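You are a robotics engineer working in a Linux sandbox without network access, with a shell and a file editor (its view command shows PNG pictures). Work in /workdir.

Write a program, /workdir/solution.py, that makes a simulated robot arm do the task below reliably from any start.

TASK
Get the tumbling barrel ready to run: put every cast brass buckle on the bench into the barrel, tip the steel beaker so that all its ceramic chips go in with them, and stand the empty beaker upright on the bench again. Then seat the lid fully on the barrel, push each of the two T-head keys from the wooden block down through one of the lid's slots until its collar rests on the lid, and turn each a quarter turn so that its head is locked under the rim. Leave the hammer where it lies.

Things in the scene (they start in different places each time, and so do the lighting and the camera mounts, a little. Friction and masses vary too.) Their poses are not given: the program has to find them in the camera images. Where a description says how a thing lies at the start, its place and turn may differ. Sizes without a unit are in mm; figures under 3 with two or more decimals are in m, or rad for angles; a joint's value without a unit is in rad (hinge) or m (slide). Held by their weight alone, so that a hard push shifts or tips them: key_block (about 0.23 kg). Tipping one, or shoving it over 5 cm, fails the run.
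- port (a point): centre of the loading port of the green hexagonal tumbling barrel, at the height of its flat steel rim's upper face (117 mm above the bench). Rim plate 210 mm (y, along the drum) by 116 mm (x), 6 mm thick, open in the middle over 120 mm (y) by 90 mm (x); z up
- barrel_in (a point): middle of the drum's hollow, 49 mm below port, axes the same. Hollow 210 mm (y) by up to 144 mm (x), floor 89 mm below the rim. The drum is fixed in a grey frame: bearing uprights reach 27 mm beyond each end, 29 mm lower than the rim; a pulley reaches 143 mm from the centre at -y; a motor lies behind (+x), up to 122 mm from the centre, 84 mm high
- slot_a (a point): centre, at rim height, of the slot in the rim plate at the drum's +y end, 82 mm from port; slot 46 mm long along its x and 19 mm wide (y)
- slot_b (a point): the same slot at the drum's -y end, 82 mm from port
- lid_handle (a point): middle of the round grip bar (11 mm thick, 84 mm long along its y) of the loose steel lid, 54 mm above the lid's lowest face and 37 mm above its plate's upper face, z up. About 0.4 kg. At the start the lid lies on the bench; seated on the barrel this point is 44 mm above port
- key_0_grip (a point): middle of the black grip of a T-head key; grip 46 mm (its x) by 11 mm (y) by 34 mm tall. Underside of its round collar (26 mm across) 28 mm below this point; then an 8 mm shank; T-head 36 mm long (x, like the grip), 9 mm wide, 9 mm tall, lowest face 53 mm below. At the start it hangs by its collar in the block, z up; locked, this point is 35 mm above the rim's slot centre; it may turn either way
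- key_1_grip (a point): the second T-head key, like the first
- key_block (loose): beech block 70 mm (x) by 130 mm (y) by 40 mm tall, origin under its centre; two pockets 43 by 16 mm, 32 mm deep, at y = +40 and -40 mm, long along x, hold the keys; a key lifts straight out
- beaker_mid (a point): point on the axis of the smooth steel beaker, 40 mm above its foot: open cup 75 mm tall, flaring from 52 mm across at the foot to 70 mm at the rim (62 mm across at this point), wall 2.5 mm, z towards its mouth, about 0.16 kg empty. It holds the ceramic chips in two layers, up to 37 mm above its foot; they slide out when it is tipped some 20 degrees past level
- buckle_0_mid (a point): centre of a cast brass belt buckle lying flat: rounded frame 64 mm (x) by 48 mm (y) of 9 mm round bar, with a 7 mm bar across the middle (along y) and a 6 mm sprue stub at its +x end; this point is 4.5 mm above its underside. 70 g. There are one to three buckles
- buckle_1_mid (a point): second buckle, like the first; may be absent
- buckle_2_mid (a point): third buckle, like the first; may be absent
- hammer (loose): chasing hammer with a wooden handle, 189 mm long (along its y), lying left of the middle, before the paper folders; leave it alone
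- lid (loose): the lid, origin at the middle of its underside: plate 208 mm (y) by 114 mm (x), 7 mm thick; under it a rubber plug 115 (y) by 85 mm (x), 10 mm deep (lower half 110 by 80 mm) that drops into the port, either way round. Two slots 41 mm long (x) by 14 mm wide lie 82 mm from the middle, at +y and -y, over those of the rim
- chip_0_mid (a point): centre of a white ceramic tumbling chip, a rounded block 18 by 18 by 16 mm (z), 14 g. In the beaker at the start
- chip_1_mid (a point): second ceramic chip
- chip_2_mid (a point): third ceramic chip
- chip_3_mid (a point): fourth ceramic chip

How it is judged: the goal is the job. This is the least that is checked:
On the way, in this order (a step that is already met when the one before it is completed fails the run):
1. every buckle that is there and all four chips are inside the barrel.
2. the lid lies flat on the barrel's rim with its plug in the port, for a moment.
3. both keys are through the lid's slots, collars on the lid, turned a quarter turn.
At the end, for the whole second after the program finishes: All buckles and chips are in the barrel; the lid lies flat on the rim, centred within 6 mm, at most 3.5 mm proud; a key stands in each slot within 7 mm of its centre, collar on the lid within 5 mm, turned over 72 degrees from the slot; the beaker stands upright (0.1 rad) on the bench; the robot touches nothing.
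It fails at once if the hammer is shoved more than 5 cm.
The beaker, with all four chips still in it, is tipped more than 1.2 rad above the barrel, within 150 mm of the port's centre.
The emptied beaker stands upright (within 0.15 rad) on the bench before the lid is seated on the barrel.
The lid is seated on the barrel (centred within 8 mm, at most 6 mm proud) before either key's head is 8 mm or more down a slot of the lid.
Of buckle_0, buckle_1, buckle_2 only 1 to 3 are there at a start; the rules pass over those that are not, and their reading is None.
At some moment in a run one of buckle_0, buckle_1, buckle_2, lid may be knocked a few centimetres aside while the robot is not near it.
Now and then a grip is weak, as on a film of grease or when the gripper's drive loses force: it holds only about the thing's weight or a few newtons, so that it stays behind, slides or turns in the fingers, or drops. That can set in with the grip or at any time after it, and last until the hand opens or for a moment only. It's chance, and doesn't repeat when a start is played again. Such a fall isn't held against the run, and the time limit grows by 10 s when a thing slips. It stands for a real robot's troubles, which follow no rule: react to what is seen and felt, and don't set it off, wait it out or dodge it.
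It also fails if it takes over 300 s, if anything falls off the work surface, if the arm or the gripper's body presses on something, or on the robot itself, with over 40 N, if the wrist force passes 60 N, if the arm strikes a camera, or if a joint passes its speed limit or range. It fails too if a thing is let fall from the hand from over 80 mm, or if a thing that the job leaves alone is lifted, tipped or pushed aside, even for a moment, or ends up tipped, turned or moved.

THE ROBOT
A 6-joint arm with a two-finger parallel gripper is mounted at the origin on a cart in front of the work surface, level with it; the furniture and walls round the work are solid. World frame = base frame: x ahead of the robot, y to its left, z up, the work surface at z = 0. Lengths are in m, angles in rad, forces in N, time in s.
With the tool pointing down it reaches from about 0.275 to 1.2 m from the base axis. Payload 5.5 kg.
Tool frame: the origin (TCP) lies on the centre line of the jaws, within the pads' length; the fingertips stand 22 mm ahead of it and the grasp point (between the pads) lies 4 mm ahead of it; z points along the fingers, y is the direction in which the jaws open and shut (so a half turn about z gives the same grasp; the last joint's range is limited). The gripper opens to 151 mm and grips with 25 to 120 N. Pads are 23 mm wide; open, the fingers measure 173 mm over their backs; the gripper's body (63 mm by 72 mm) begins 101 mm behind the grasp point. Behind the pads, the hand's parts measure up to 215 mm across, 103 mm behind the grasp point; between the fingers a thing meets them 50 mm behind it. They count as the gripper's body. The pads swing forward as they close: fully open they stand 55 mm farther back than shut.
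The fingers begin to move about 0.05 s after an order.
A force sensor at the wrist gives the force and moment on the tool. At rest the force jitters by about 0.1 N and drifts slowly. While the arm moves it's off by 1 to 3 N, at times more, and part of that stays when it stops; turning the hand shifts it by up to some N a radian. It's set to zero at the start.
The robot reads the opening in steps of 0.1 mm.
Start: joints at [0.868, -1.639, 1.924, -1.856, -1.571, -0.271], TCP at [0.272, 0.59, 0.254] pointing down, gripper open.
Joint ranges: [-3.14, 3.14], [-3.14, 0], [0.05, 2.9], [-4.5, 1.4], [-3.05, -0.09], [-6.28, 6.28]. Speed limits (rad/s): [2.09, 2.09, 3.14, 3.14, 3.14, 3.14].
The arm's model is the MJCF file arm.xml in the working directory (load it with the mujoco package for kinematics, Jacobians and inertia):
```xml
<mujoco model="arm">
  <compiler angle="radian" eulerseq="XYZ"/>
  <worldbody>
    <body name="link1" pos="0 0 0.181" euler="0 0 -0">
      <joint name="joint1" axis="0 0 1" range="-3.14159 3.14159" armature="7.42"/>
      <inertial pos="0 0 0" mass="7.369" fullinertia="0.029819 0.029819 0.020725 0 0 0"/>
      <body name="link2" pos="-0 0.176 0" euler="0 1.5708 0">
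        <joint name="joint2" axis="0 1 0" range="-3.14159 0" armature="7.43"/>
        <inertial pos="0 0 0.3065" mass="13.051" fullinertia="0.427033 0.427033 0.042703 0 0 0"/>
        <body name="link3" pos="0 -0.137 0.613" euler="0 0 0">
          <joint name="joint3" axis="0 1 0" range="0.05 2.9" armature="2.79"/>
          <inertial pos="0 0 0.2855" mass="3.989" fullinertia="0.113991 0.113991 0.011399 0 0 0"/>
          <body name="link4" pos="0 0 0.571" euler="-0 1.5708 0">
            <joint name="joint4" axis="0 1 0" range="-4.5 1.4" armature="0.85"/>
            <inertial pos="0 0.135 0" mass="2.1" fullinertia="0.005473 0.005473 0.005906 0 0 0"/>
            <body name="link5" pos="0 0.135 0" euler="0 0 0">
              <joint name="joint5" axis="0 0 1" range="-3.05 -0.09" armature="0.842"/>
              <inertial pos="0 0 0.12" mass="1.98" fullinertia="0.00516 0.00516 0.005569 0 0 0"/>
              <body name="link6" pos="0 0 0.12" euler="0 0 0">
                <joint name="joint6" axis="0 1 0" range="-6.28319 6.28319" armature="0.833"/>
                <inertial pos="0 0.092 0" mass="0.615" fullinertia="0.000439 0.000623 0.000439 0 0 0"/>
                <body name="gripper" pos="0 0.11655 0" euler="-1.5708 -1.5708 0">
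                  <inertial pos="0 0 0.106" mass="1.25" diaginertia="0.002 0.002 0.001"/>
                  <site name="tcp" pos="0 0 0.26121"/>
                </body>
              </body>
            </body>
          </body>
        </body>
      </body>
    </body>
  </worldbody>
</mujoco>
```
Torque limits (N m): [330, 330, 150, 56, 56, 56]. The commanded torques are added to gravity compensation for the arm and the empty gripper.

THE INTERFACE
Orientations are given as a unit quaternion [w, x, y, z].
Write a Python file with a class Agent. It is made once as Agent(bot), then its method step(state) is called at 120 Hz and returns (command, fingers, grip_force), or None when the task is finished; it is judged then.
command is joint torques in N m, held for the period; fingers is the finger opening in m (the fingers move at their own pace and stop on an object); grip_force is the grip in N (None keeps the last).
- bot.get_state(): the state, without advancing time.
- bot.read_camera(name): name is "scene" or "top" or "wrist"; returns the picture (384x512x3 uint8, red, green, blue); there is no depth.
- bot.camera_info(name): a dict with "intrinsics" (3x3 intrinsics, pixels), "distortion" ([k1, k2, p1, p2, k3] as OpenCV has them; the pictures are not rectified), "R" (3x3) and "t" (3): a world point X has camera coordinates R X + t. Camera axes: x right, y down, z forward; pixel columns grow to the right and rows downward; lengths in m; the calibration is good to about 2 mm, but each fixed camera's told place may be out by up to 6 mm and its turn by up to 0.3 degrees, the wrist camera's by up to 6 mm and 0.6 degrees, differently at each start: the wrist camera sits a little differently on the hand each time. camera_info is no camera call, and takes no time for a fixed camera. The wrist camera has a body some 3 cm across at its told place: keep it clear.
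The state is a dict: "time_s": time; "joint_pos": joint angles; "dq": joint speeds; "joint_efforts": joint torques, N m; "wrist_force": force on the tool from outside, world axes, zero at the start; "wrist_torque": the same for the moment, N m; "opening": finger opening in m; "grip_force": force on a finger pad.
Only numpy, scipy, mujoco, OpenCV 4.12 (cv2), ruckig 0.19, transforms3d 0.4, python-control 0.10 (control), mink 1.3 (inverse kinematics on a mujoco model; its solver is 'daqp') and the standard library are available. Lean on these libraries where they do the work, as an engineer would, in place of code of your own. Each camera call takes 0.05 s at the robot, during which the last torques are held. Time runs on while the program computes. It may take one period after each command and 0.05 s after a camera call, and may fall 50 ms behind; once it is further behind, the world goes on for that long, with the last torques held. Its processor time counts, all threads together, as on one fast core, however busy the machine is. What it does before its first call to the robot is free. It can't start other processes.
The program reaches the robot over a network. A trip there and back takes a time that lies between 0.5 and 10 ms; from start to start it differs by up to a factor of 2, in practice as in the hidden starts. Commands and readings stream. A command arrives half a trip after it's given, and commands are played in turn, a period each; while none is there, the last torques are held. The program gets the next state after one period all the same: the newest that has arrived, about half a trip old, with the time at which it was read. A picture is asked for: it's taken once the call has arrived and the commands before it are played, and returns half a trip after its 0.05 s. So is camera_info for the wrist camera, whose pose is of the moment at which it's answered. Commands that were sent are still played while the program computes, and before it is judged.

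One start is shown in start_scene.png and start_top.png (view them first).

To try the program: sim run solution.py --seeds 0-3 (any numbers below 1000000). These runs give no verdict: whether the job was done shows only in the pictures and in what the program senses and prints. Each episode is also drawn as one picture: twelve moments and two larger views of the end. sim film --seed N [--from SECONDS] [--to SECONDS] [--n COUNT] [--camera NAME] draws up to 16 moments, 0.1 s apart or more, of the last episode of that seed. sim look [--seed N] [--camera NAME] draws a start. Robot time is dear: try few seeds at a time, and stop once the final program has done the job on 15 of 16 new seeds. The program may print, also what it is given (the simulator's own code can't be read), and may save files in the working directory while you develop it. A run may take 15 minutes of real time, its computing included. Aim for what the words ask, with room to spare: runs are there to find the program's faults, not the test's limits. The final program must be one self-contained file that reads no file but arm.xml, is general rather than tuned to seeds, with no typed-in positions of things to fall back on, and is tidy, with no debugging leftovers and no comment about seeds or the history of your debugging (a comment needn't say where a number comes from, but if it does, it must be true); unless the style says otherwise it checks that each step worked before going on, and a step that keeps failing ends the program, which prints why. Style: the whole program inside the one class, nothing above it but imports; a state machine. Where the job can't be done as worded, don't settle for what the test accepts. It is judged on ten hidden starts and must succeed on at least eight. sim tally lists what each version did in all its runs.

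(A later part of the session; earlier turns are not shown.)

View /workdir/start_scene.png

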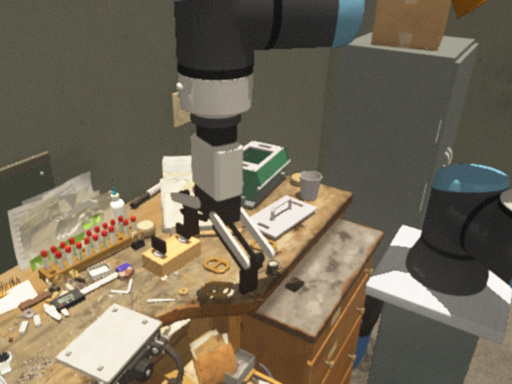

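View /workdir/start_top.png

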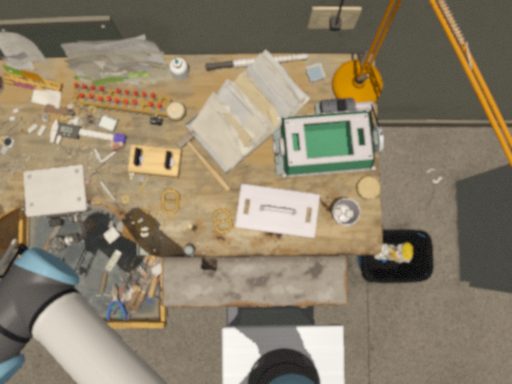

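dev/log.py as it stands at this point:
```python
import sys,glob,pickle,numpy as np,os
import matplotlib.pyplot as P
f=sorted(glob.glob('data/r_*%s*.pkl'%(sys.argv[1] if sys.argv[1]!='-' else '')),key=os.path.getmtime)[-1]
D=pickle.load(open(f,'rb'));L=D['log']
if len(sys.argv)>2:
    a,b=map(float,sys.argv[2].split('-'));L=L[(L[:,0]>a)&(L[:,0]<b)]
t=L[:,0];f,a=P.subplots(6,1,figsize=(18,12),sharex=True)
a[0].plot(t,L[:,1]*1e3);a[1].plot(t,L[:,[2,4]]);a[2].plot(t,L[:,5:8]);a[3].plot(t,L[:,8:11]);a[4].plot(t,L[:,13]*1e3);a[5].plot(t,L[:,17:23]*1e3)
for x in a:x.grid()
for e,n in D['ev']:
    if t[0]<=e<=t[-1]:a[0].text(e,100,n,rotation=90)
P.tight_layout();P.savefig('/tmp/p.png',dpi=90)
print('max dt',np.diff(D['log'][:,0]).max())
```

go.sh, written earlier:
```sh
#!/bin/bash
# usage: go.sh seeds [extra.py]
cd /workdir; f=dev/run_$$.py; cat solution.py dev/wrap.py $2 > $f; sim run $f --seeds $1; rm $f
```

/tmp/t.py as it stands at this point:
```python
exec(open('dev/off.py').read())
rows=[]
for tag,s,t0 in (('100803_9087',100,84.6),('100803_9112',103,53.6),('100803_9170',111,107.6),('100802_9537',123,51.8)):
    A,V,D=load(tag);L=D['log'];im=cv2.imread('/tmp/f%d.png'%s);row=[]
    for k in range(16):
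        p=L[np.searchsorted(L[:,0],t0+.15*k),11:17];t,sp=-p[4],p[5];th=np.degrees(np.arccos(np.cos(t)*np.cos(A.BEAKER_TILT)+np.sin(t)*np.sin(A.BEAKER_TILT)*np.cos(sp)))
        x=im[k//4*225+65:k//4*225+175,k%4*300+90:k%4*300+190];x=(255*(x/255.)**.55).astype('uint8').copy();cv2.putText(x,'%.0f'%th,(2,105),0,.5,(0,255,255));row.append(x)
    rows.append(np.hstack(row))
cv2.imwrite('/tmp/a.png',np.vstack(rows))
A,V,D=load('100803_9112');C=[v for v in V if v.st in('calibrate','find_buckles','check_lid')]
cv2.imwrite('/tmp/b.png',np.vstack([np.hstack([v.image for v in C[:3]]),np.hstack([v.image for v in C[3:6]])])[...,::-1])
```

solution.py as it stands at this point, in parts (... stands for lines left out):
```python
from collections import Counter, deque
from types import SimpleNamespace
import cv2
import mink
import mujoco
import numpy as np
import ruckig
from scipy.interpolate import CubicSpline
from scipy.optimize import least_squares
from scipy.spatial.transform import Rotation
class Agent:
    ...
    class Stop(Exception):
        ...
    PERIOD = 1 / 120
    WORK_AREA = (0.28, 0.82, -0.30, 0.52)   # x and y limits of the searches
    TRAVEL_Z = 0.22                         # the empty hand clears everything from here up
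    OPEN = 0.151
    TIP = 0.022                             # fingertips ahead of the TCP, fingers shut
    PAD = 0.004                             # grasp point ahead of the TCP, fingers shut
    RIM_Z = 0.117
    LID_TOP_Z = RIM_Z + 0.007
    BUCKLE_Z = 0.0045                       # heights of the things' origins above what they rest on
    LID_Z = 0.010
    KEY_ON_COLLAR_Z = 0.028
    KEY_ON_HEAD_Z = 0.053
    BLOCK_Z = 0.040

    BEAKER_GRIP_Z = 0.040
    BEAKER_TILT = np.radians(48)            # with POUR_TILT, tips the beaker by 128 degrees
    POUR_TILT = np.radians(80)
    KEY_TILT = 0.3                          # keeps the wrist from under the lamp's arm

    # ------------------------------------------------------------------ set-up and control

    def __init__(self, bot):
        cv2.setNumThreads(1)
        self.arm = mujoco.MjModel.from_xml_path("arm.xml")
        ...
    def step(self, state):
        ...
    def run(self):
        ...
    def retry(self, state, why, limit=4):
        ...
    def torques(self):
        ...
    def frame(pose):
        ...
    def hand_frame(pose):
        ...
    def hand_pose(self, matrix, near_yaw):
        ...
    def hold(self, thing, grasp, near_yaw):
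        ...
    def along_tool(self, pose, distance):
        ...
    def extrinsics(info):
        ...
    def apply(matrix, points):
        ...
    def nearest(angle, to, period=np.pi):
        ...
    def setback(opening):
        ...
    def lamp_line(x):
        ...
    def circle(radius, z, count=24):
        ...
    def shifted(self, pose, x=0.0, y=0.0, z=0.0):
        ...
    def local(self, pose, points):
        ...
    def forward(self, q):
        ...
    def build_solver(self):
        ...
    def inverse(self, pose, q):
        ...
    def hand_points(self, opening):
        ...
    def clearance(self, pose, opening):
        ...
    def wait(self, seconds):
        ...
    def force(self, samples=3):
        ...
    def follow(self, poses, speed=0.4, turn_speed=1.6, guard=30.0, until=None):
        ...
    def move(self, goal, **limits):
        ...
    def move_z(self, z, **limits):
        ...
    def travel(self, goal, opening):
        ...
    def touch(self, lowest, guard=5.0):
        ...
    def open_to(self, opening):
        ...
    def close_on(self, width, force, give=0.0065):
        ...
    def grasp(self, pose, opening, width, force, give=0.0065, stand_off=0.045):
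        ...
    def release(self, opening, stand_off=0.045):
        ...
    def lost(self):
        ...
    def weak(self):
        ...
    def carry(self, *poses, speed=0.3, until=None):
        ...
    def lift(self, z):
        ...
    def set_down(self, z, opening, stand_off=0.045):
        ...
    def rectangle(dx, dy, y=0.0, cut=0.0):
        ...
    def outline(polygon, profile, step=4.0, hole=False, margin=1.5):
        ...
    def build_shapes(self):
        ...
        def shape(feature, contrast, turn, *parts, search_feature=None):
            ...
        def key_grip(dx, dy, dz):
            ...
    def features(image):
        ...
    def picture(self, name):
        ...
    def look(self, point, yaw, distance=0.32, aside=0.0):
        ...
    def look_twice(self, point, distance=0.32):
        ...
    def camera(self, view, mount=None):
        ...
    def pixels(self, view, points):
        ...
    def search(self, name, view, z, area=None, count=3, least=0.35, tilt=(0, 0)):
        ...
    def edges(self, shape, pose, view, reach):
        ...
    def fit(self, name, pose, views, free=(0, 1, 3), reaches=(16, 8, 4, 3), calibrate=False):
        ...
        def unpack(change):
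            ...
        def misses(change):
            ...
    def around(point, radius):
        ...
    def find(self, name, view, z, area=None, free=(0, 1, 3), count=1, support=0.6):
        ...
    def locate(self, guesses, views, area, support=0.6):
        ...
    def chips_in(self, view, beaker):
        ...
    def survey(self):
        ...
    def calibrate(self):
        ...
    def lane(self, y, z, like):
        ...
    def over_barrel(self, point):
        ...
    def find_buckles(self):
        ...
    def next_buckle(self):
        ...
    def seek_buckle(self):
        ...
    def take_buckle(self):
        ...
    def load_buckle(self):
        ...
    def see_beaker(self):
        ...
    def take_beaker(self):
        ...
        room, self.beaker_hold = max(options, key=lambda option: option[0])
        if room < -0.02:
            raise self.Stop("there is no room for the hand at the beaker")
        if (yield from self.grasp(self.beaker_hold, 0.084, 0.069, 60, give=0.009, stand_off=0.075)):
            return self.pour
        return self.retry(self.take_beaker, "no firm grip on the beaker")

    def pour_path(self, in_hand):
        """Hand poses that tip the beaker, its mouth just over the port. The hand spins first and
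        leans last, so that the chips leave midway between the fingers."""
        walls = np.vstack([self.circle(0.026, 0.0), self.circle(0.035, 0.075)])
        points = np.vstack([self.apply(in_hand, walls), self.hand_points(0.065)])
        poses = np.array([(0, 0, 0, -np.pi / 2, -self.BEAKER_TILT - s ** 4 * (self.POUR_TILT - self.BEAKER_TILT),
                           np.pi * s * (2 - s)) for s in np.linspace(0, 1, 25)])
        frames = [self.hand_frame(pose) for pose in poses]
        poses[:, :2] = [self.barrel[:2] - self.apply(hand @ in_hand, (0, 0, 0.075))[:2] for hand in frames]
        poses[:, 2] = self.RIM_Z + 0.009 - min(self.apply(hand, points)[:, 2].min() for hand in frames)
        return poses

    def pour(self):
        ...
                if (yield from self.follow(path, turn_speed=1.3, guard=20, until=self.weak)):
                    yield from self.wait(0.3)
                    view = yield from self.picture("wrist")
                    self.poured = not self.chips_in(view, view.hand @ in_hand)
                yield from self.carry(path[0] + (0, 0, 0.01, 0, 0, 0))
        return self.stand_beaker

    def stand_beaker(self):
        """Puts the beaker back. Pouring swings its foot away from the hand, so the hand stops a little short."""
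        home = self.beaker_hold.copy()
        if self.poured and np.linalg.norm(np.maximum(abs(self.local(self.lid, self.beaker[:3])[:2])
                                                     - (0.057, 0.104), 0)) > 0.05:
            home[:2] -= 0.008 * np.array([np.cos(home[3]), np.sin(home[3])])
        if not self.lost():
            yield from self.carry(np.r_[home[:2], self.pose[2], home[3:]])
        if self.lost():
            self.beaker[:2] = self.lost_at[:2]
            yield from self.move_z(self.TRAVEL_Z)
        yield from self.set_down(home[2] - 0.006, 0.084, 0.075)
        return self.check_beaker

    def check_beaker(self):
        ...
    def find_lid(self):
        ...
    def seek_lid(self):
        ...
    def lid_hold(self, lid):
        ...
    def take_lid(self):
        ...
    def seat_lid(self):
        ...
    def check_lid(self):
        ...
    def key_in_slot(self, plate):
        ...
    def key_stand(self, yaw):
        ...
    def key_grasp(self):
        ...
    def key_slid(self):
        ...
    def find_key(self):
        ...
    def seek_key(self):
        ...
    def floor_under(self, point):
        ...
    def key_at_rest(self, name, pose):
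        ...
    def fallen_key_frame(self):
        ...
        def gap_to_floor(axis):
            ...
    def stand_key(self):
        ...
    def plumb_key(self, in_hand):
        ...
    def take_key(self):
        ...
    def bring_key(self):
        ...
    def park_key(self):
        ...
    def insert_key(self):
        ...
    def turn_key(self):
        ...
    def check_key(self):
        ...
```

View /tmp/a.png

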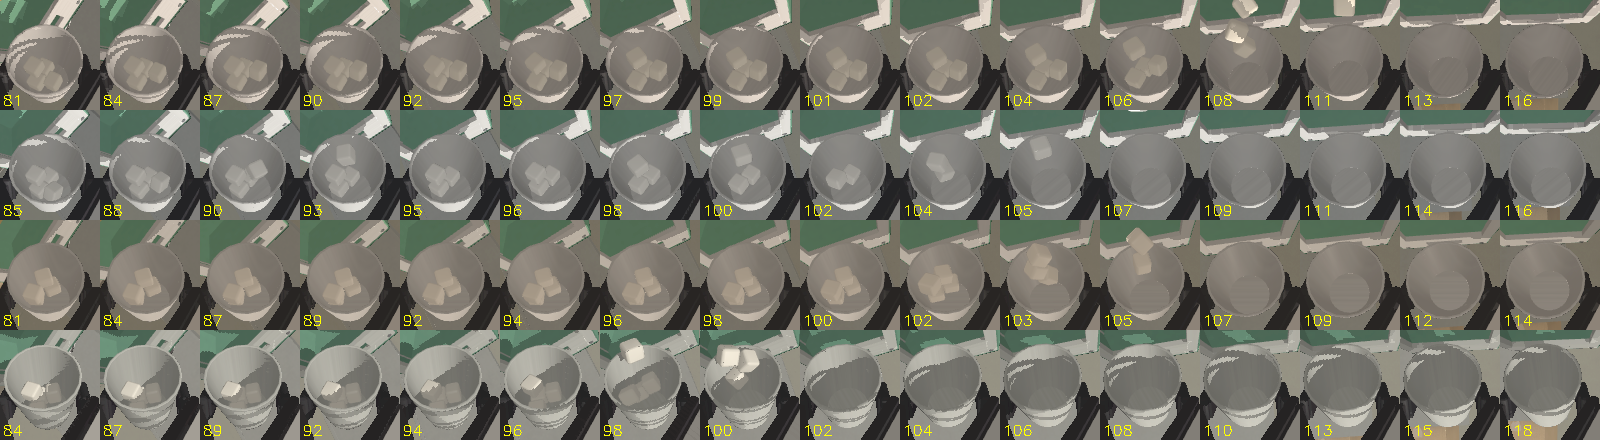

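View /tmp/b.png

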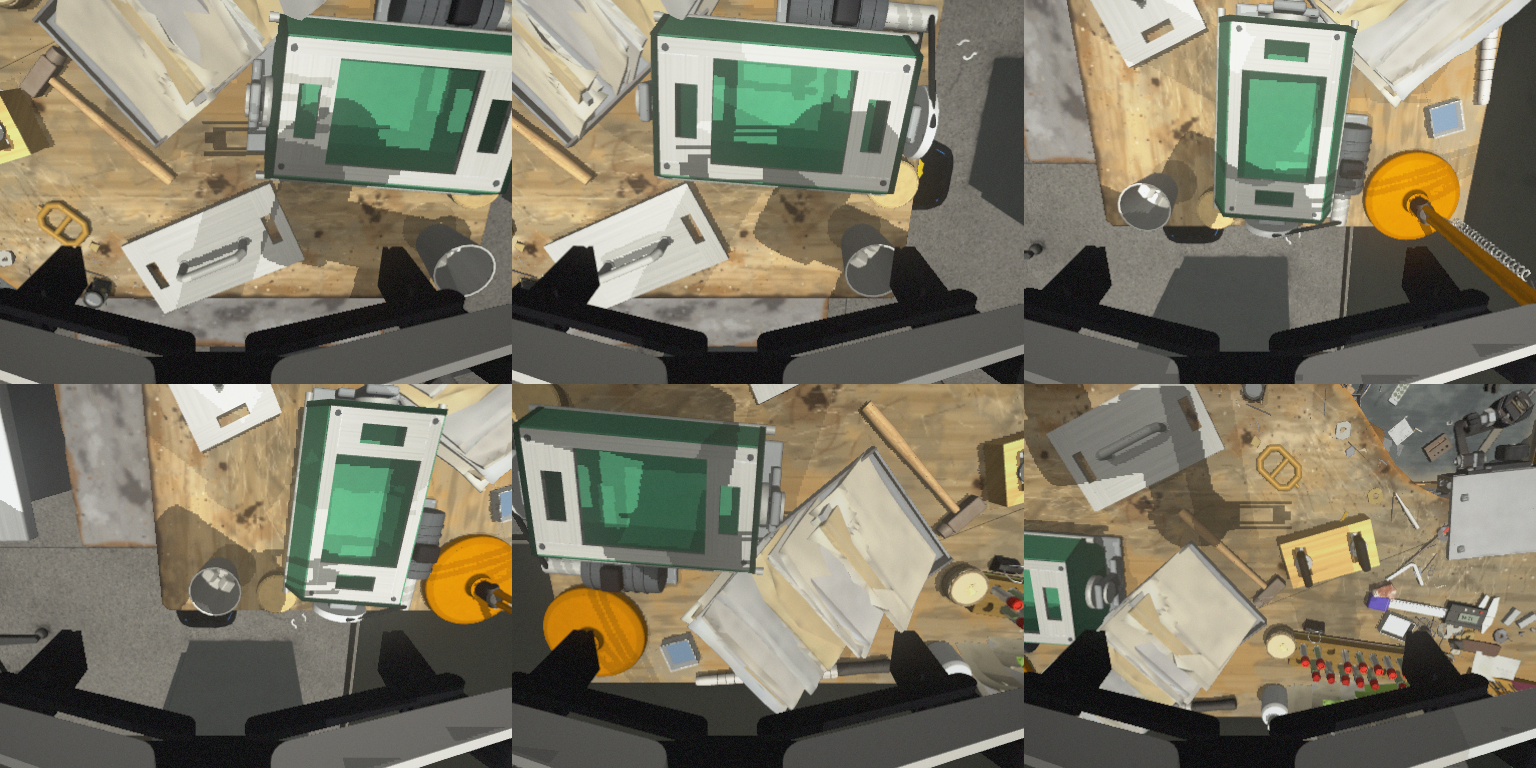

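```bash
cd /workdir && p=$(sim film --seed 123 --from 46.5 --to 62.5 --n 16 --camera wrist | awk '{print $2}'); cp $p /tmp/a.png; python3 dev/log.py 100802_9537 45-63
```

View /tmp/a.png

View /tmp/p.png

```text
max dt 0.06670000000000087
```

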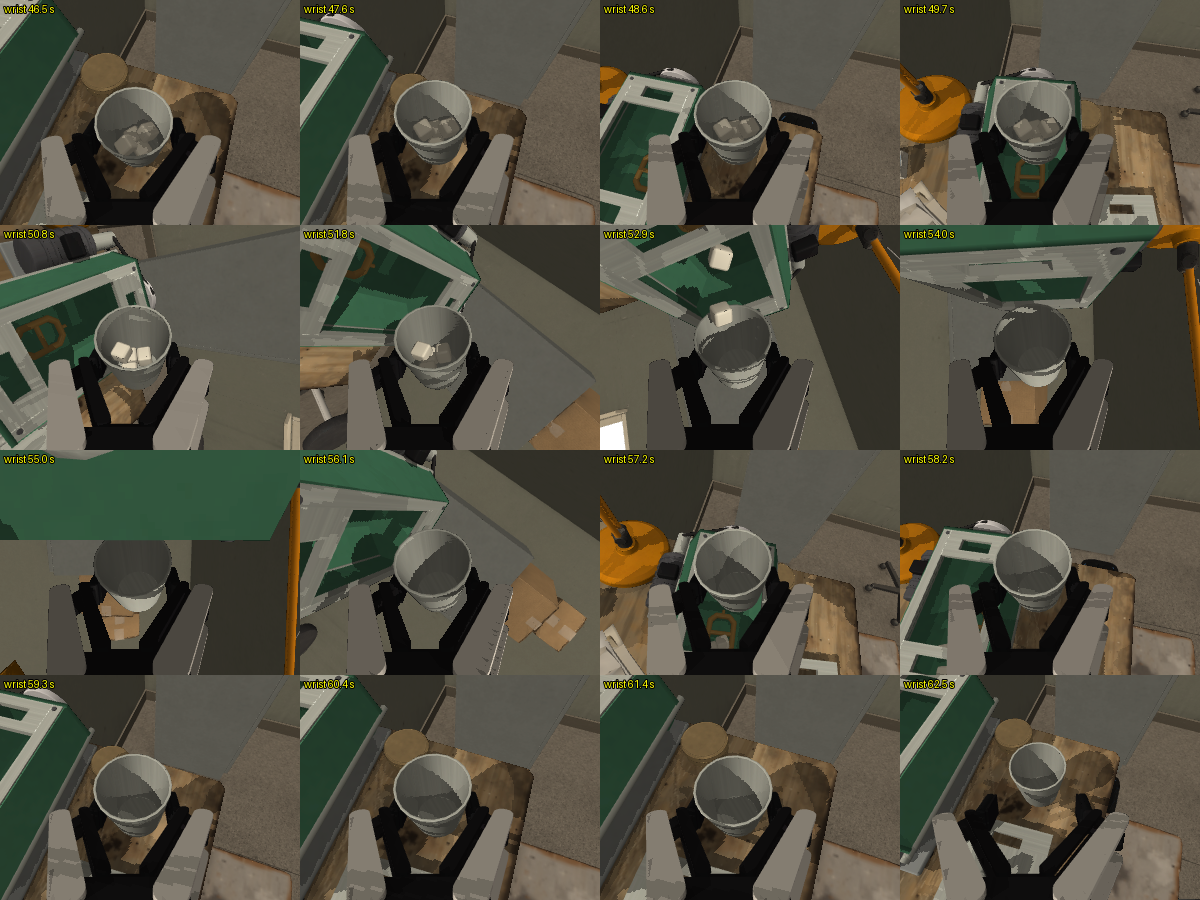

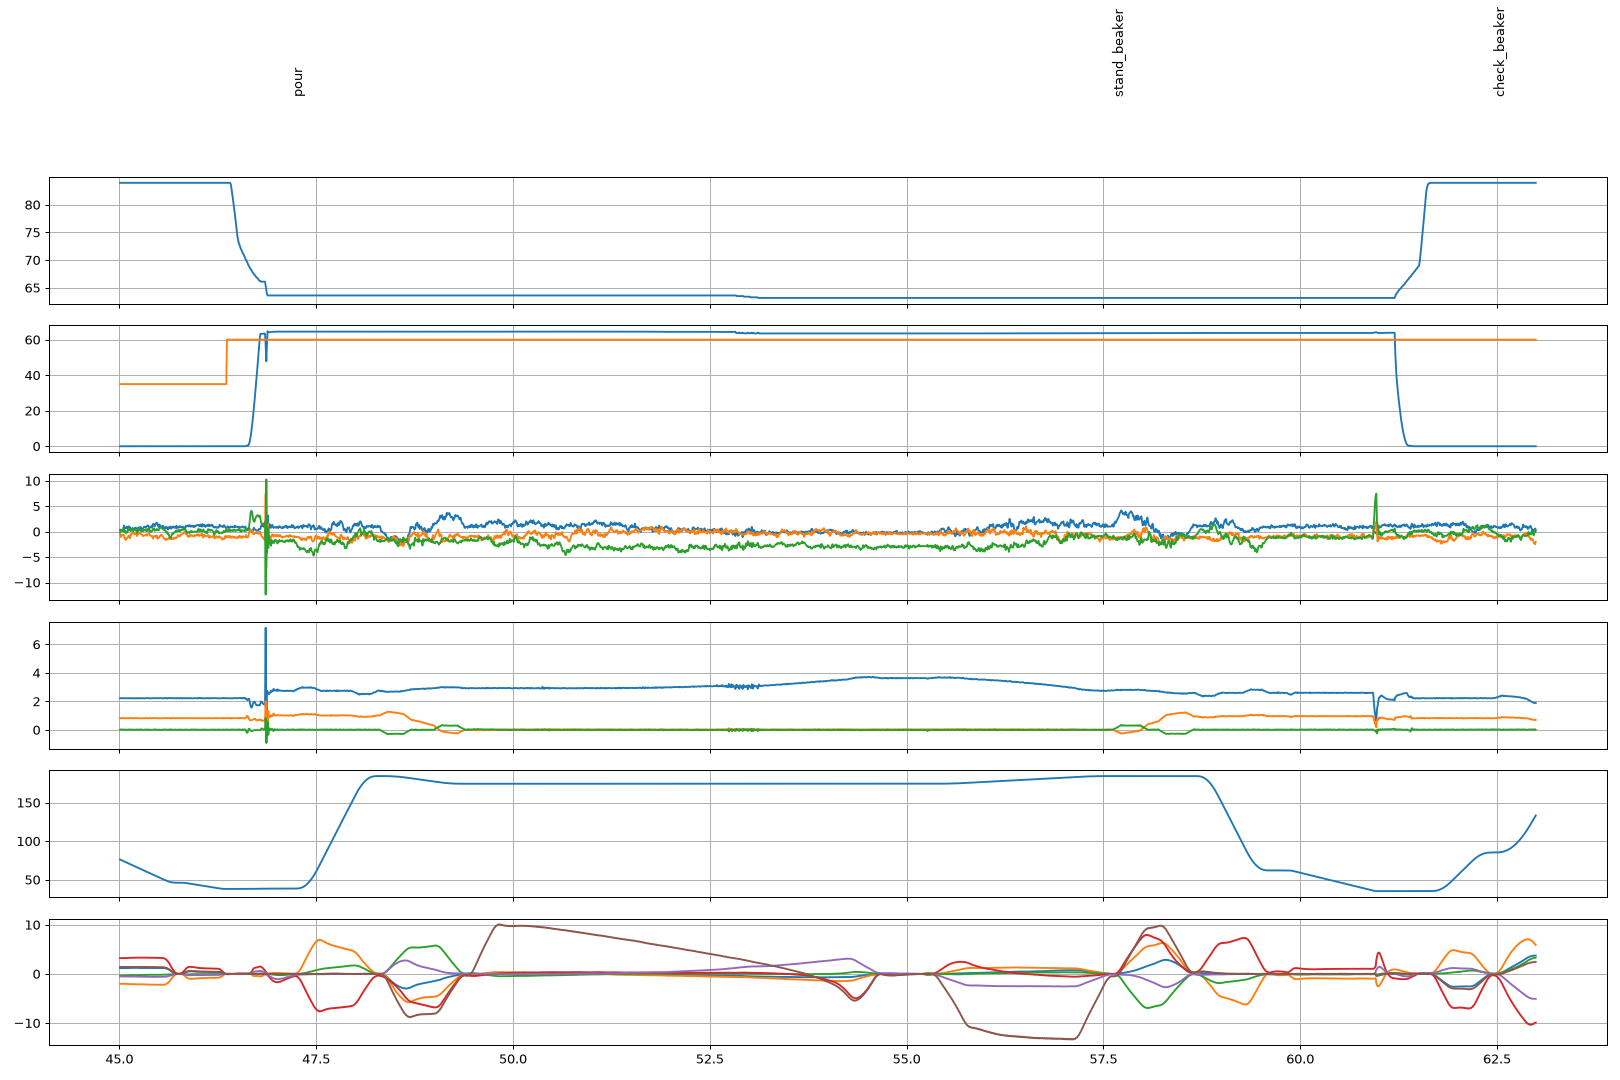

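```bash
cd /workdir && cat > /tmp/e.py <<'E'
exec(open('dev/ed.py').read())
R('''    BEAKER_TILT = np.radians(48)            # with POUR_TILT, tips the beaker by 128 degrees
    POUR_TILT = np.radians(80)
''','''    BEAKER_TILT = np.radians(48)            # the hand's lean on the standing beaker
    POUR_TILTS = np.radians([26, 80])       # with the hand spun half round, these tip it by 74 to 128 degrees
''')
B('    def pour_path(self','    def stand_beaker','''    def pour_path(self):
        """Hand poses that tip the beaker with its lip down in the port, so that the chips have little
        way to fall. The fingers stay just above the rim, and the wrist camera about level with it at least."""
        poses = np.array([(self.barrel[0], self.barrel[1] - 0.005, 0, -np.pi / 2, -tilt, np.pi)
                          for tilt in np.linspace(*self.POUR_TILTS, 25)])
        for pose in poses:
            hand = self.hand_frame(pose)
            fingers, camera = self.apply(hand, self.hand_points(0.065))[:, 2].min(), (hand @ self.mount)[2, 3]
            pose[2] = self.RIM_Z + max(0.007 - fingers, -0.006 - camera)
        return poses

    def pour(self):
        """Spins the beaker onto its side, sinks it into the port and tips it. Breaks off if the grip gives."""
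        in_hand = np.linalg.inv(self.hand_frame(self.beaker_hold)) @ self.frame(self.beaker)
        path, z, self.poured = self.pour_path(), self.RIM_Z + 0.066, False
        upright = np.r_[path[0, :2], z, -np.pi / 2, -self.BEAKER_TILT, 0]
        on_side = np.r_[path[0, :2], z, path[0, 3:]]
        if (yield from self.lift(z)):
            if ((yield from self.carry(upright, on_side, speed=0.25, until=self.weak))
                    and (yield from self.move(path[0], speed=0.08, guard=12, until=self.weak))
                    and (yield from self.follow(path, turn_speed=0.5, guard=12, until=self.weak))):
                yield from self.wait(0.3)
                view = yield from self.picture("wrist")
                self.poured = not self.chips_in(view, view.hand @ in_hand)
            if self.over_barrel(self.pose):
                yield from self.carry(np.r_[self.pose[:2], z, self.pose[3:]], upright)
        return self.stand_beaker

''')
W()
E
python3 /tmp/e.py; cat > /tmp/t.py <<'E'
exec(open('dev/off.py').read())
A,V,D=load('100803_9112')
A.beaker=np.array([.41,-.2,0,0,0,0]);pose=[.41,-.2,.04,-np.pi/2,-A.BEAKER_TILT,0];h=A.along_tool(pose,A.setback(.065)-A.PAD)
ih=np.linalg.inv(A.hand_frame(h))@A.frame(A.beaker);P=A.pour_path();z=.183
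up=np.r_[P[0,:2],z,-np.pi/2,-A.BEAKER_TILT,0];sd=np.r_[P[0,:2],z,P[0,3:]]
Wl=np.vstack([A.circle(.026+.009*t,.075*t,48) for t in np.linspace(0,1,16)])
q=D['log'][np.searchsorted(D['log'][:,0],52),23:29]
for p in list(np.linspace(up,sd,6))+list(P[::3]):
    H=A.hand_frame(p);b=A.local(A.barrel,A.apply(H@ih,Wl));lo=b[b[:,2]<.003];q=A.inverse(p,q);A.forward(q)
    print(p[[2,4,5]],'th %.0f'%np.degrees(np.arccos((H@ih)[2,2])),'low %.3f lip %.3f'%(b[:,2].min(),b[-48:,2].min()),abs(lo[:,:2]).max(0) if len(lo) else '','hand %.3f'%(A.apply(H,A.hand_points(.065))[:,2].min()-.117),'cam',(H@A.mount)[:3,3],'w',A.data.body('link6').xpos,A.data.body('link4').xpos)
E
python3 /tmp/t.py; cat dev/x_key.py | head -20
```

```text
[ 0.183  -0.8378  0.    ] th 0 low 0.028 lip 0.103  hand 0.047 cam [ 0.5936 -0.0189  0.3932] w [0.6045 0.1801 0.4358] [0.4859 0.0439 0.4371]
[ 0.183  -0.761   0.6283] th 26 low 0.021 lip 0.084  hand 0.031 cam [ 0.6554 -0.0259  0.3899] w [0.6045 0.1599 0.4566] [0.4814 0.0277 0.4539]
[ 0.183  -0.6842  1.2566] th 48 low 0.022 lip 0.065  hand 0.026 cam [ 0.6977 -0.0057  0.3654] w [0.6045 0.1381 0.4757] [0.4768 0.0105 0.4699]
[ 0.183  -0.6074  1.885 ] th 65 low 0.028 lip 0.051  hand 0.028 cam [0.7044 0.0316 0.3364] w [0.6045 0.115  0.4932] [ 0.472  -0.0076  0.485 ]
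[ 0.183  -0.5306  2.5133] th 74 low 0.033 lip 0.044  hand 0.035 cam [0.673  0.0666 0.3184] w [0.6045 0.0905 0.5088] [ 0.4672 -0.0265  0.499 ]
[ 0.183  -0.4538  3.1416] th 74 low 0.033 lip 0.045  hand 0.047 cam [0.6154 0.0789 0.3195] w [0.6045 0.065  0.5225] [ 0.4624 -0.046   0.5119]
[ 0.1428 -0.4538  3.1416] th 74 low -0.008 lip 0.004 [0.0236 0.0393] hand 0.007 cam [0.6154 0.0789 0.2793] w [0.6045 0.065  0.4824] [ 0.4624 -0.046   0.4717]
[ 0.1432 -0.5716  3.1416] th 81 low -0.003 lip -0.000 [0.0189 0.0407] hand 0.007 cam [0.6154 0.0937 0.2576] w [0.6045 0.1037 0.4609] [ 0.4698 -0.0163  0.4519]
[ 0.1433 -0.6894  3.1416] th 88 low -0.005 lip -0.005 [0.0239 0.0427] hand 0.007 cam [0.6154 0.1058 0.2341] w [0.6045 0.1397 0.4348] [0.4771 0.0117 0.4291]
[ 0.1431 -0.8072  3.1416] th 94 low -0.009 lip -0.009 [0.0271 0.032 ] hand 0.007 cam [0.6154 0.1151 0.209 ] w [0.6045 0.1723 0.4043] [0.4841 0.0376 0.404 ]
[ 0.1427 -0.925   3.1416] th 101 low -0.014 lip -0.014 [0.0299 0.0297] hand 0.007 cam [0.6154 0.1213 0.1828] w [0.6045 0.2011 0.37  ] [0.4908 0.0609 0.3771]
[ 0.142  -1.0428  3.1416] th 108 low -0.018 lip -0.018 [0.0322 0.0278] hand 0.007 cam [0.6154 0.1245 0.1557] w [0.6045 0.2257 0.3323] [0.4975 0.0812 0.3494]
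[ 0.141  -1.1606  3.1416] th 114 low -0.021 lip -0.021 [0.0357 0.0284] hand 0.007 cam [0.6154 0.1245 0.1282] w [0.6045 0.2458 0.2917] [0.505  0.0983 0.3226]
[ 0.1502 -1.2785  3.1416] th 121 low -0.014 lip -0.014 [0.0317 0.021 ] hand 0.017 cam [0.6154 0.1215 0.111 ] w [0.6045 0.2611 0.2591] [0.5156 0.1122 0.3097]
[ 0.1761 -1.3963  3.1416] th 128 low 0.010 lip 0.010  hand 0.042 cam [0.6154 0.1153 0.111 ] w [0.6045 0.2714 0.2416] [0.5366 0.124  0.3211]
# test rig: skip the loading, and let each key go once while it is carried low over the bench
import random
def redirect(s,st):
    return s.find_lid if st is not None and st.__name__=='find_buckles' else st
Agent.redirect=redirect
_step=Agent.step
def step(s,st):
    r=_step(s,st)
    if r is None: return r
    D=s.__dict__.setdefault('_drop',{})
    if s._name=='bring_key':
        t0=D.setdefault(s.locked,st['time_s']+random.uniform(.7,2.0))
        if t0<st['time_s']<t0+.12 and s.pose[2]<.13: return r[0],.016,r[2]
    return r
Agent.step=step
_loc=Agent.locate
def locate(s,*a,**k):
    r=yield from _loc(s,*a,**k); print('  located',r[:3]); return r
Agent.locate=locate
```

```bash
cd /workdir && cat > /tmp/t.py <<'E'
exec(open('dev/off.py').read())
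import matplotlib;matplotlib.use('Agg');import matplotlib.pyplot as plt
fig,ax=plt.subplots(2,3,figsize=(16,11))
for k,tag in enumerate(('100803_9112','100803_9087','100802_9537')):
    A,V,D=load(tag);C=[v for v in V if v.st in('calibrate','find_buckles','find_lid')]
    X,Y=np.meshgrid(np.arange(.5,.76,.002),np.arange(0,.24,.002));zs=np.arange(0,.17,.004);cost=[];ims=[]
    for z in zs:
        P=np.dstack([X,Y,X*0+z]);S=[]
        for v in C:
            px=A.pixels(v,P).astype('f4');g=np.log(v.image.astype('f4')+8);g=g.mean(2)+3*v.yellow;w=cv2.remap(g,px,None,1);w=w-cv2.blur(w,(7,7));w/=np.sqrt(cv2.blur(w*w,(9,9))+1e-4)
            w[(px[...,0]<3)|(px[...,0]>508)|(px[...,1]<3)|(px[...,1]>v.rows)]=np.nan;S.append(w)
        S=np.array(S);n=np.isfinite(S).sum(0);c=(np.nansum(S,0)**2-np.nansum(S*S,0))/np.maximum(n*(n-1),12);cost.append(cv2.blur(c.astype('f4'),(11,11)))
    cost=np.array(cost);H=zs[cost.argmax(0)];H[cost.max(0)<.3]=np.nan
    m=ax[0,k].imshow(H,extent=(.5,.76,.24,0),vmin=0,vmax=.15,cmap='turbo');plt.colorbar(m)
    v=C[4];ax[1,k].imshow(cv2.remap(v.image,A.pixels(v,np.dstack([X,Y,X*0+.04])).astype('f4'),None,1),extent=(.5,.76,.24,0))
plt.tight_layout();plt.savefig('/tmp/p.png',dpi=80)
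E
python3 /tmp/t.py
```

View /tmp/p.png

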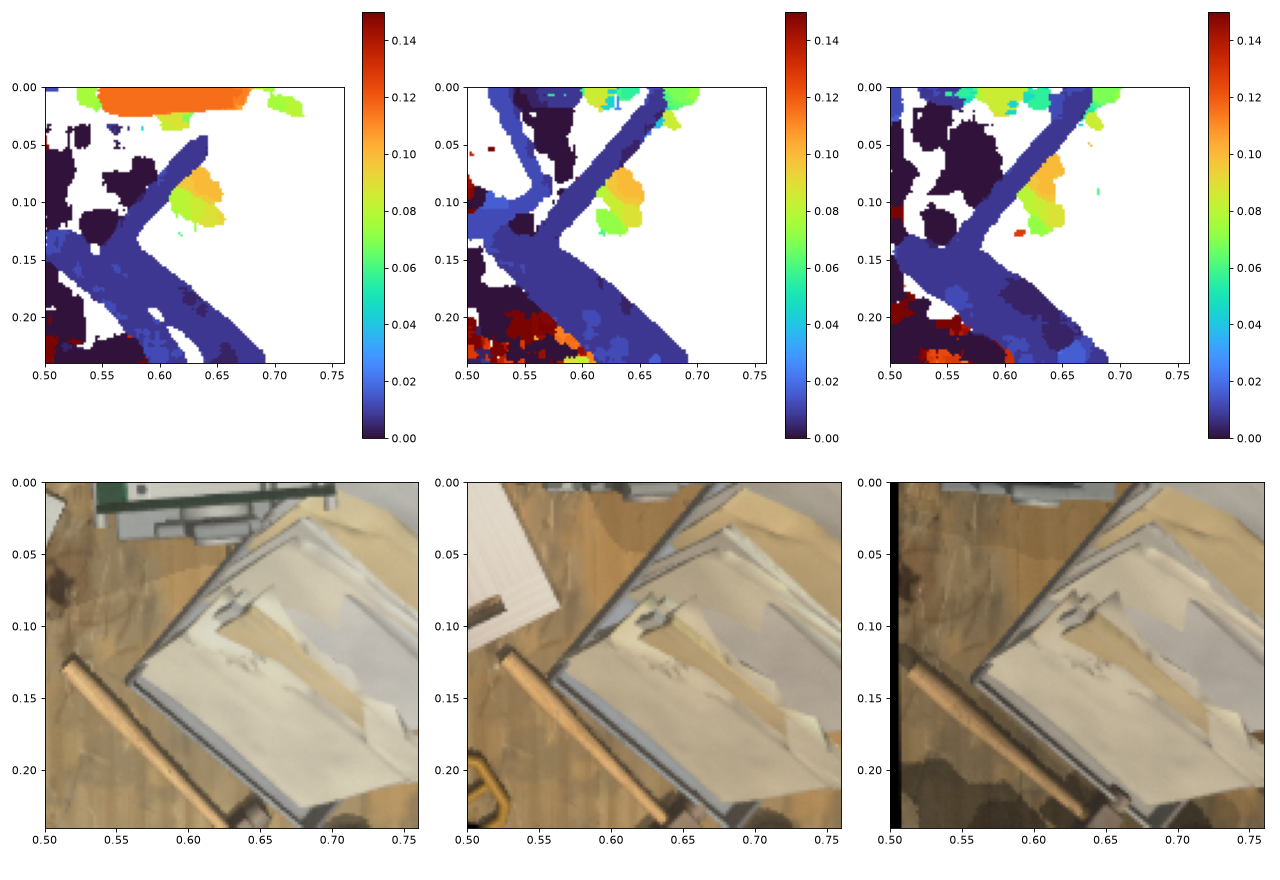

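```bash
cd /workdir && cat > /tmp/e.py <<'E'
exec(open('dev/ed.py').read())
R('''these tip it by 74 to 128 degrees
''','''these tip it by 74 to 128 degrees
    POUR_YAW = np.radians(-74)              # keeps the wrist camera, then underneath, off the paper folders
''')
R('''        poses = np.array([(self.barrel[0], self.barrel[1] - 0.005, 0, -np.pi / 2, -tilt, np.pi)
                          for tilt in np.linspace(*self.POUR_TILTS, 25)])
''','''        spot = self.shifted(np.r_[self.barrel[:3], self.POUR_YAW, 0, 0], x=0.008)
        poses = np.array([(*spot[:2], 0, self.POUR_YAW, -tilt, np.pi) for tilt in np.linspace(*self.POUR_TILTS, 25)])
''')
R('np.r_[path[0, :2], z, -np.pi / 2, -self.BEAKER_TILT, 0]','np.r_[path[0, :2], z, self.POUR_YAW, -self.BEAKER_TILT, 0]')
W()
E
python3 /tmp/e.py; cat > /tmp/t.py <<'E'
exec(open('dev/off.py').read())
A,V,D=load('100803_9112')
A.beaker=np.array([.41,-.2,0,0,0,0]);pose=[.41,-.2,.04,-np.pi/2,-A.BEAKER_TILT,0];h=A.along_tool(pose,A.setback(.065)-A.PAD)
Wl=np.vstack([A.circle(.026+.009*t,.075*t,48) for t in np.linspace(0,1,16)])
for b0 in ([.57,-.16,.117,-.14,0,0],[.64,-.08,.117,.08,0,0],[.57,-.08,.117,-.14,0,0],[.64,-.16,.117,-.14,0,0]):
  A.barrel=np.array(b0);P=A.pour_path();q=D['log'][np.searchsorted(D['log'][:,0],54),23:29];Q=[]
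  for p in P: q=A.inverse(p,q);Q.append(q)
  o=''
  for sw in (-.25,0,.25):
    ih=np.linalg.inv(A.hand_frame(h))@A.frame(A.beaker)@A.frame([0,0,.06,0,0,sw])@A.frame([0,0,-.06,0,0,0]);E=[]
    for p in P:
        b=A.local(A.barrel,A.apply(A.hand_frame(p)@ih,Wl));lo=b[b[:,2]<.001]
        if len(lo):E.append(abs(lo[:,:2]).max(0))
    o+=str(np.max(E,0))
  print(o,'cam',(A.hand_frame(P[-1])@A.mount)[:3,3],'q5',np.array(Q)[:,4].min(),np.array(Q)[:,4].max(),'q4',np.array(Q)[:,3].min())
E
python3 /tmp/t.py; cat > dev/x_pour.py <<'E'
# test rig: only the pour
def redirect(s,st):
    if st is None: return st
    return s.take_beaker if st.__name__=='find_buckles' else None if st.__name__=='find_lid' else st
Agent.redirect=redirect
E
dev/go.sh 102,123,128 dev/x_pour.py; sim tally | tail -2
```

```text
[0.0394 0.0482][0.0398 0.0445][0.0386 0.031 ] cam [0.5232 0.0429 0.111 ] q5 -2.841337248286043 -1.932283470733644 q4 -3.9226511820005974
[0.0365 0.0495][0.0375 0.0445][0.0369 0.0297] cam [0.5932 0.1229 0.111 ] q5 -2.9366417959202 -1.9757833442580306 q4 -3.363652834482047
[0.0394 0.0482][0.0398 0.0445][0.0386 0.031 ] cam [0.5232 0.1229 0.111 ] q5 -2.947807050644135 -1.9706238191189818 q4 -3.3174338811384283
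[0.0394 0.0482][0.0398 0.0445][0.0386 0.031 ] cam [0.5932 0.0429 0.111 ] q5 -2.837829006210047 -1.9437801153048895 q4 -3.838558933194567
seed 102: ran (50.3 s)
  peaks (forces smoothed over 0.04 s; joint_speed as a share of its limit): {'wrist_N': 4.72, 'joint_speed': 0.61}
  printed:
    DONE
    id 101744_8553 survey@0 calibrate@6 take_beaker@15 pour@26 stand_beaker@42 check_beaker@46
seed 123: ran (50.15 s)
  peaks (forces smoothed over 0.04 s; joint_speed as a share of its limit): {'wrist_N': 3.68, 'joint_speed': 0.51}
  printed:
    DONE
    id 101743_9537 survey@0 calibrate@6 take_beaker@15 pour@26 stand_beaker@42 check_beaker@46
seed 128: ran (49.76 s)
  peaks (forces smoothed over 0.04 s; joint_speed as a share of its limit): {'wrist_N': 4.22, 'joint_speed': 0.62}
  printed:
    DONE
    id 101743_9090 survey@0 calibrate@6 take_beaker@15 pour@26 stand_beaker@41 check_beaker@46
seed 102 drawn, picture: /workdir/pics/film_45_102.png
seed 123 drawn, picture: /workdir/pics/film_45_123.png
seed 128 drawn, picture: /workdir/pics/film_45_128.png
3 run
version 24, dev/run_5137.py: 3 runs, on seeds 102,123,128; peak wrist force 5 N, highest fall 60 mm, largest shift of a thing to be left alone 3 mm
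The program as it stands hasn't run.
```

```bash
cd /workdir && p=$(sim film --seed 102 --from 28 --to 43 --n 16 --camera scene | awk '{print $2}'); cp $p /tmp/a.png;  p=$(sim film --seed 128 --from 30 --to 41.25 --n 16 --camera wrist | awk '{print $2}'); cp $p /tmp/b.png
```

View /tmp/a.png

View /tmp/b.png

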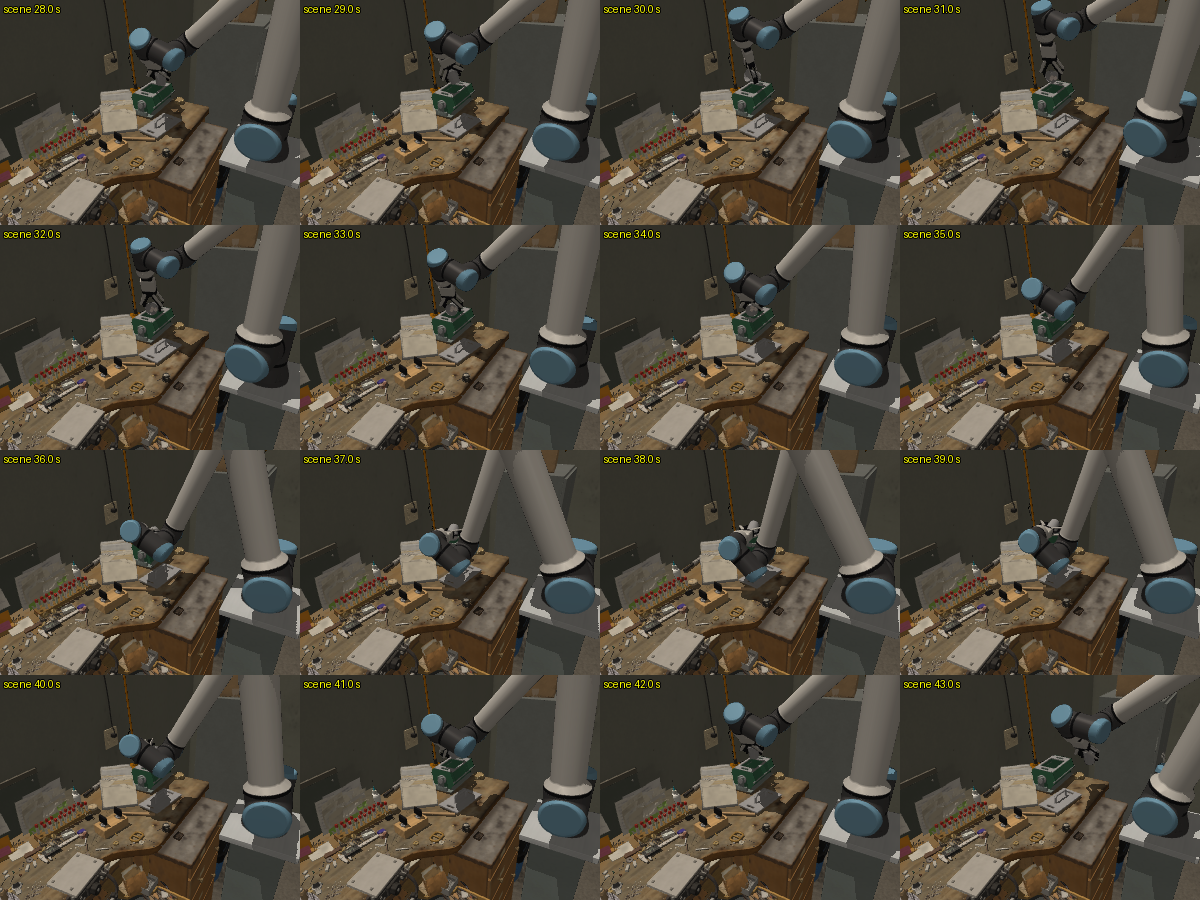

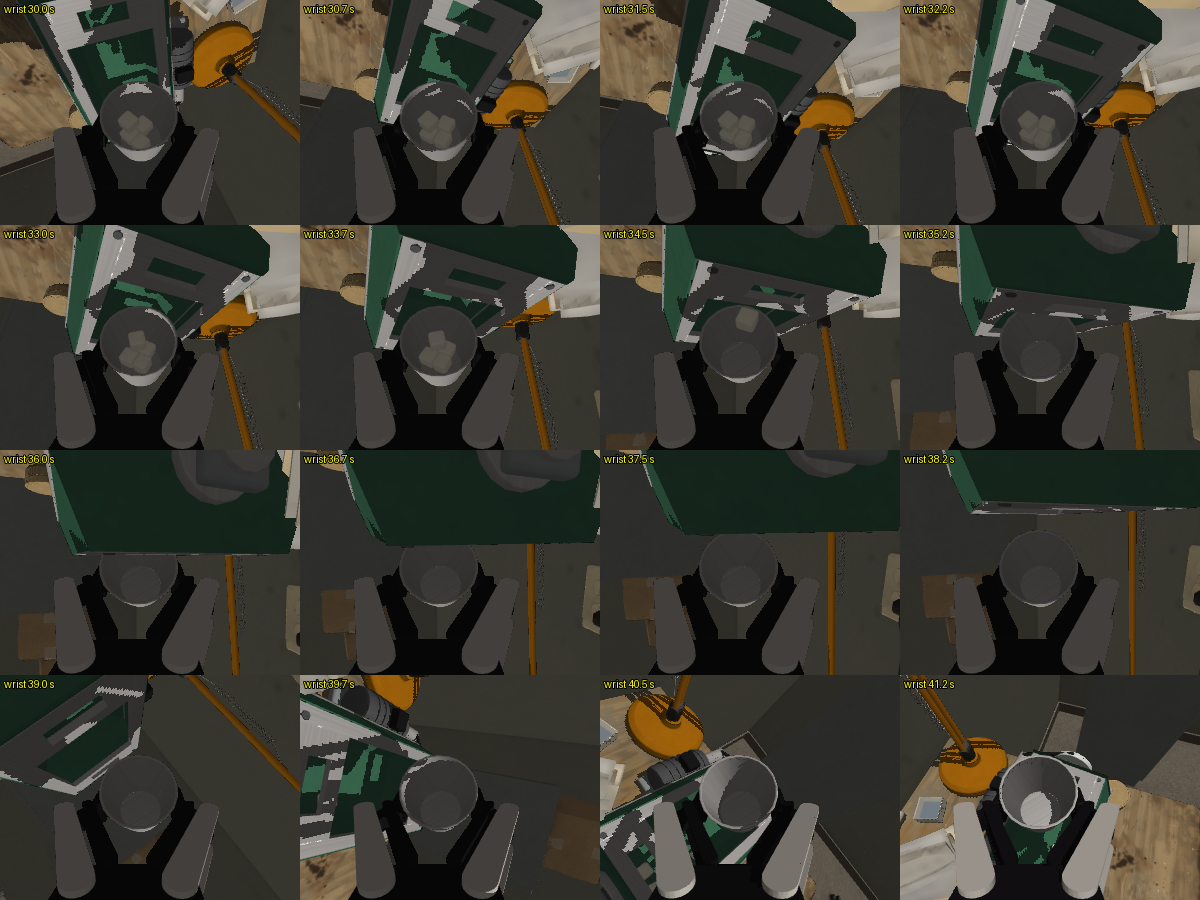

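```bash
cd /workdir && cat > /tmp/e.py <<'E'
exec(open('dev/ed.py').read())
R('np.radians([26, 80])','np.radians([26, 76])');R('74 to 128 degrees','74 to 124 degrees')
B('        if (yield from self.lift(z)):\n            if ((yield','        return self.stand_beaker','''        tipped = ((yield from self.lift(z)) and (yield from self.carry(upright, on_side, speed=0.25, until=self.weak))
                  and (yield from self.move(path[0], speed=0.08, guard=12, until=self.weak))
                  and (yield from self.follow(path, turn_speed=0.6, guard=12, until=self.weak)))
        if self.over_barrel(self.pose):
            yield from self.wait(0.6 * tipped)
            if (yield from self.carry(np.r_[self.pose[:2], z, self.pose[3:]])) and tipped:
                view = yield from self.picture("wrist")
                self.poured = not self.chips_in(view, view.hand @ in_hand)
            yield from self.carry(upright)
''')
W()
E
python3 /tmp/e.py; cat > /tmp/t.py <<'E'
exec(open('dev/off.py').read())
A,V,D=load('101743_9090')
for b0 in ([.57,-.17,.117,-.14,0,0],[.64,-.07,.117,.08,0,0],[.57,-.07,.117,-.14,0,0],[.64,-.17,.117,-.14,0,0]):
  A.barrel=np.array(b0);P=A.pour_path();q=D['log'][np.searchsorted(D['log'][:,0],31.5),23:29]
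  for p in P: q=A.inverse(p,q)
  A.forward(q);print(q,A.data.body('link4').xpos,A.data.body('link5').xpos,A.data.body('link6').xpos)
E
python3 /tmp/t.py; awk 'length>120' solution.py; sim run solution.py --seeds 200-203; sim tally | tail -1
```

```text
[ 0.0014 -1.074   2.4714 -3.8012 -2.7737 -2.4382] [0.3906 0.0395 0.1575] [0.3905 0.1745 0.1575] [0.4712 0.1746 0.2463]
[ 0.1788 -1.1251  2.3272 -3.1551 -2.8778 -1.9654] [0.4556 0.122  0.2015] [0.4316 0.2548 0.2015] [0.5412 0.2746 0.2463]
[ 0.203  -1.2018  2.45   -3.1154 -2.8859 -1.8765] [0.386  0.1193 0.2112] [0.3588 0.2515 0.2112] [0.4712 0.2746 0.2463]
[ 0.0012 -1.037   2.3442 -3.7114 -2.7735 -2.4385] [0.4607 0.0396 0.1574] [0.4605 0.1746 0.1574] [0.5412 0.1746 0.2463]
seed 200: ran (137.96 s)
  peaks (forces smoothed over 0.04 s; joint_speed as a share of its limit): {'wrist_N': 8.8, 'joint_speed': 0.63}
  printed:
    done: barrel loaded, lid seated, both keys locked
seed 201: ran (124.97 s)
  peaks (forces smoothed over 0.04 s; joint_speed as a share of its limit): {'wrist_N': 9.03, 'joint_speed': 0.61}
  printed:
    done: barrel loaded, lid seated, both keys locked
seed 202: ran (124.56 s)
  peaks (forces smoothed over 0.04 s; joint_speed as a share of its limit): {'wrist_N': 8.52, 'joint_speed': 0.54}
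  printed:
    done: barrel loaded, lid seated, both keys locked
seed 203: ran (137.42 s)
  peaks (forces smoothed over 0.04 s; joint_speed as a share of its limit): {'wrist_N': 8.21, 'joint_speed': 0.59}
  printed:
    done: barrel loaded, lid seated, both keys locked
seed 200 drawn, picture: /workdir/pics/film_49_200.png
seed 201 drawn, picture: /workdir/pics/film_49_201.png
seed 202 drawn, picture: /workdir/pics/film_49_202.png
seed 203 drawn, picture: /workdir/pics/film_49_203.png
4 run
version 25, solution.py as it stands: 4 runs, on seeds 200-203; peak wrist force 9 N, highest fall 64 mm, largest shift of a thing to be left alone 0 mm
```

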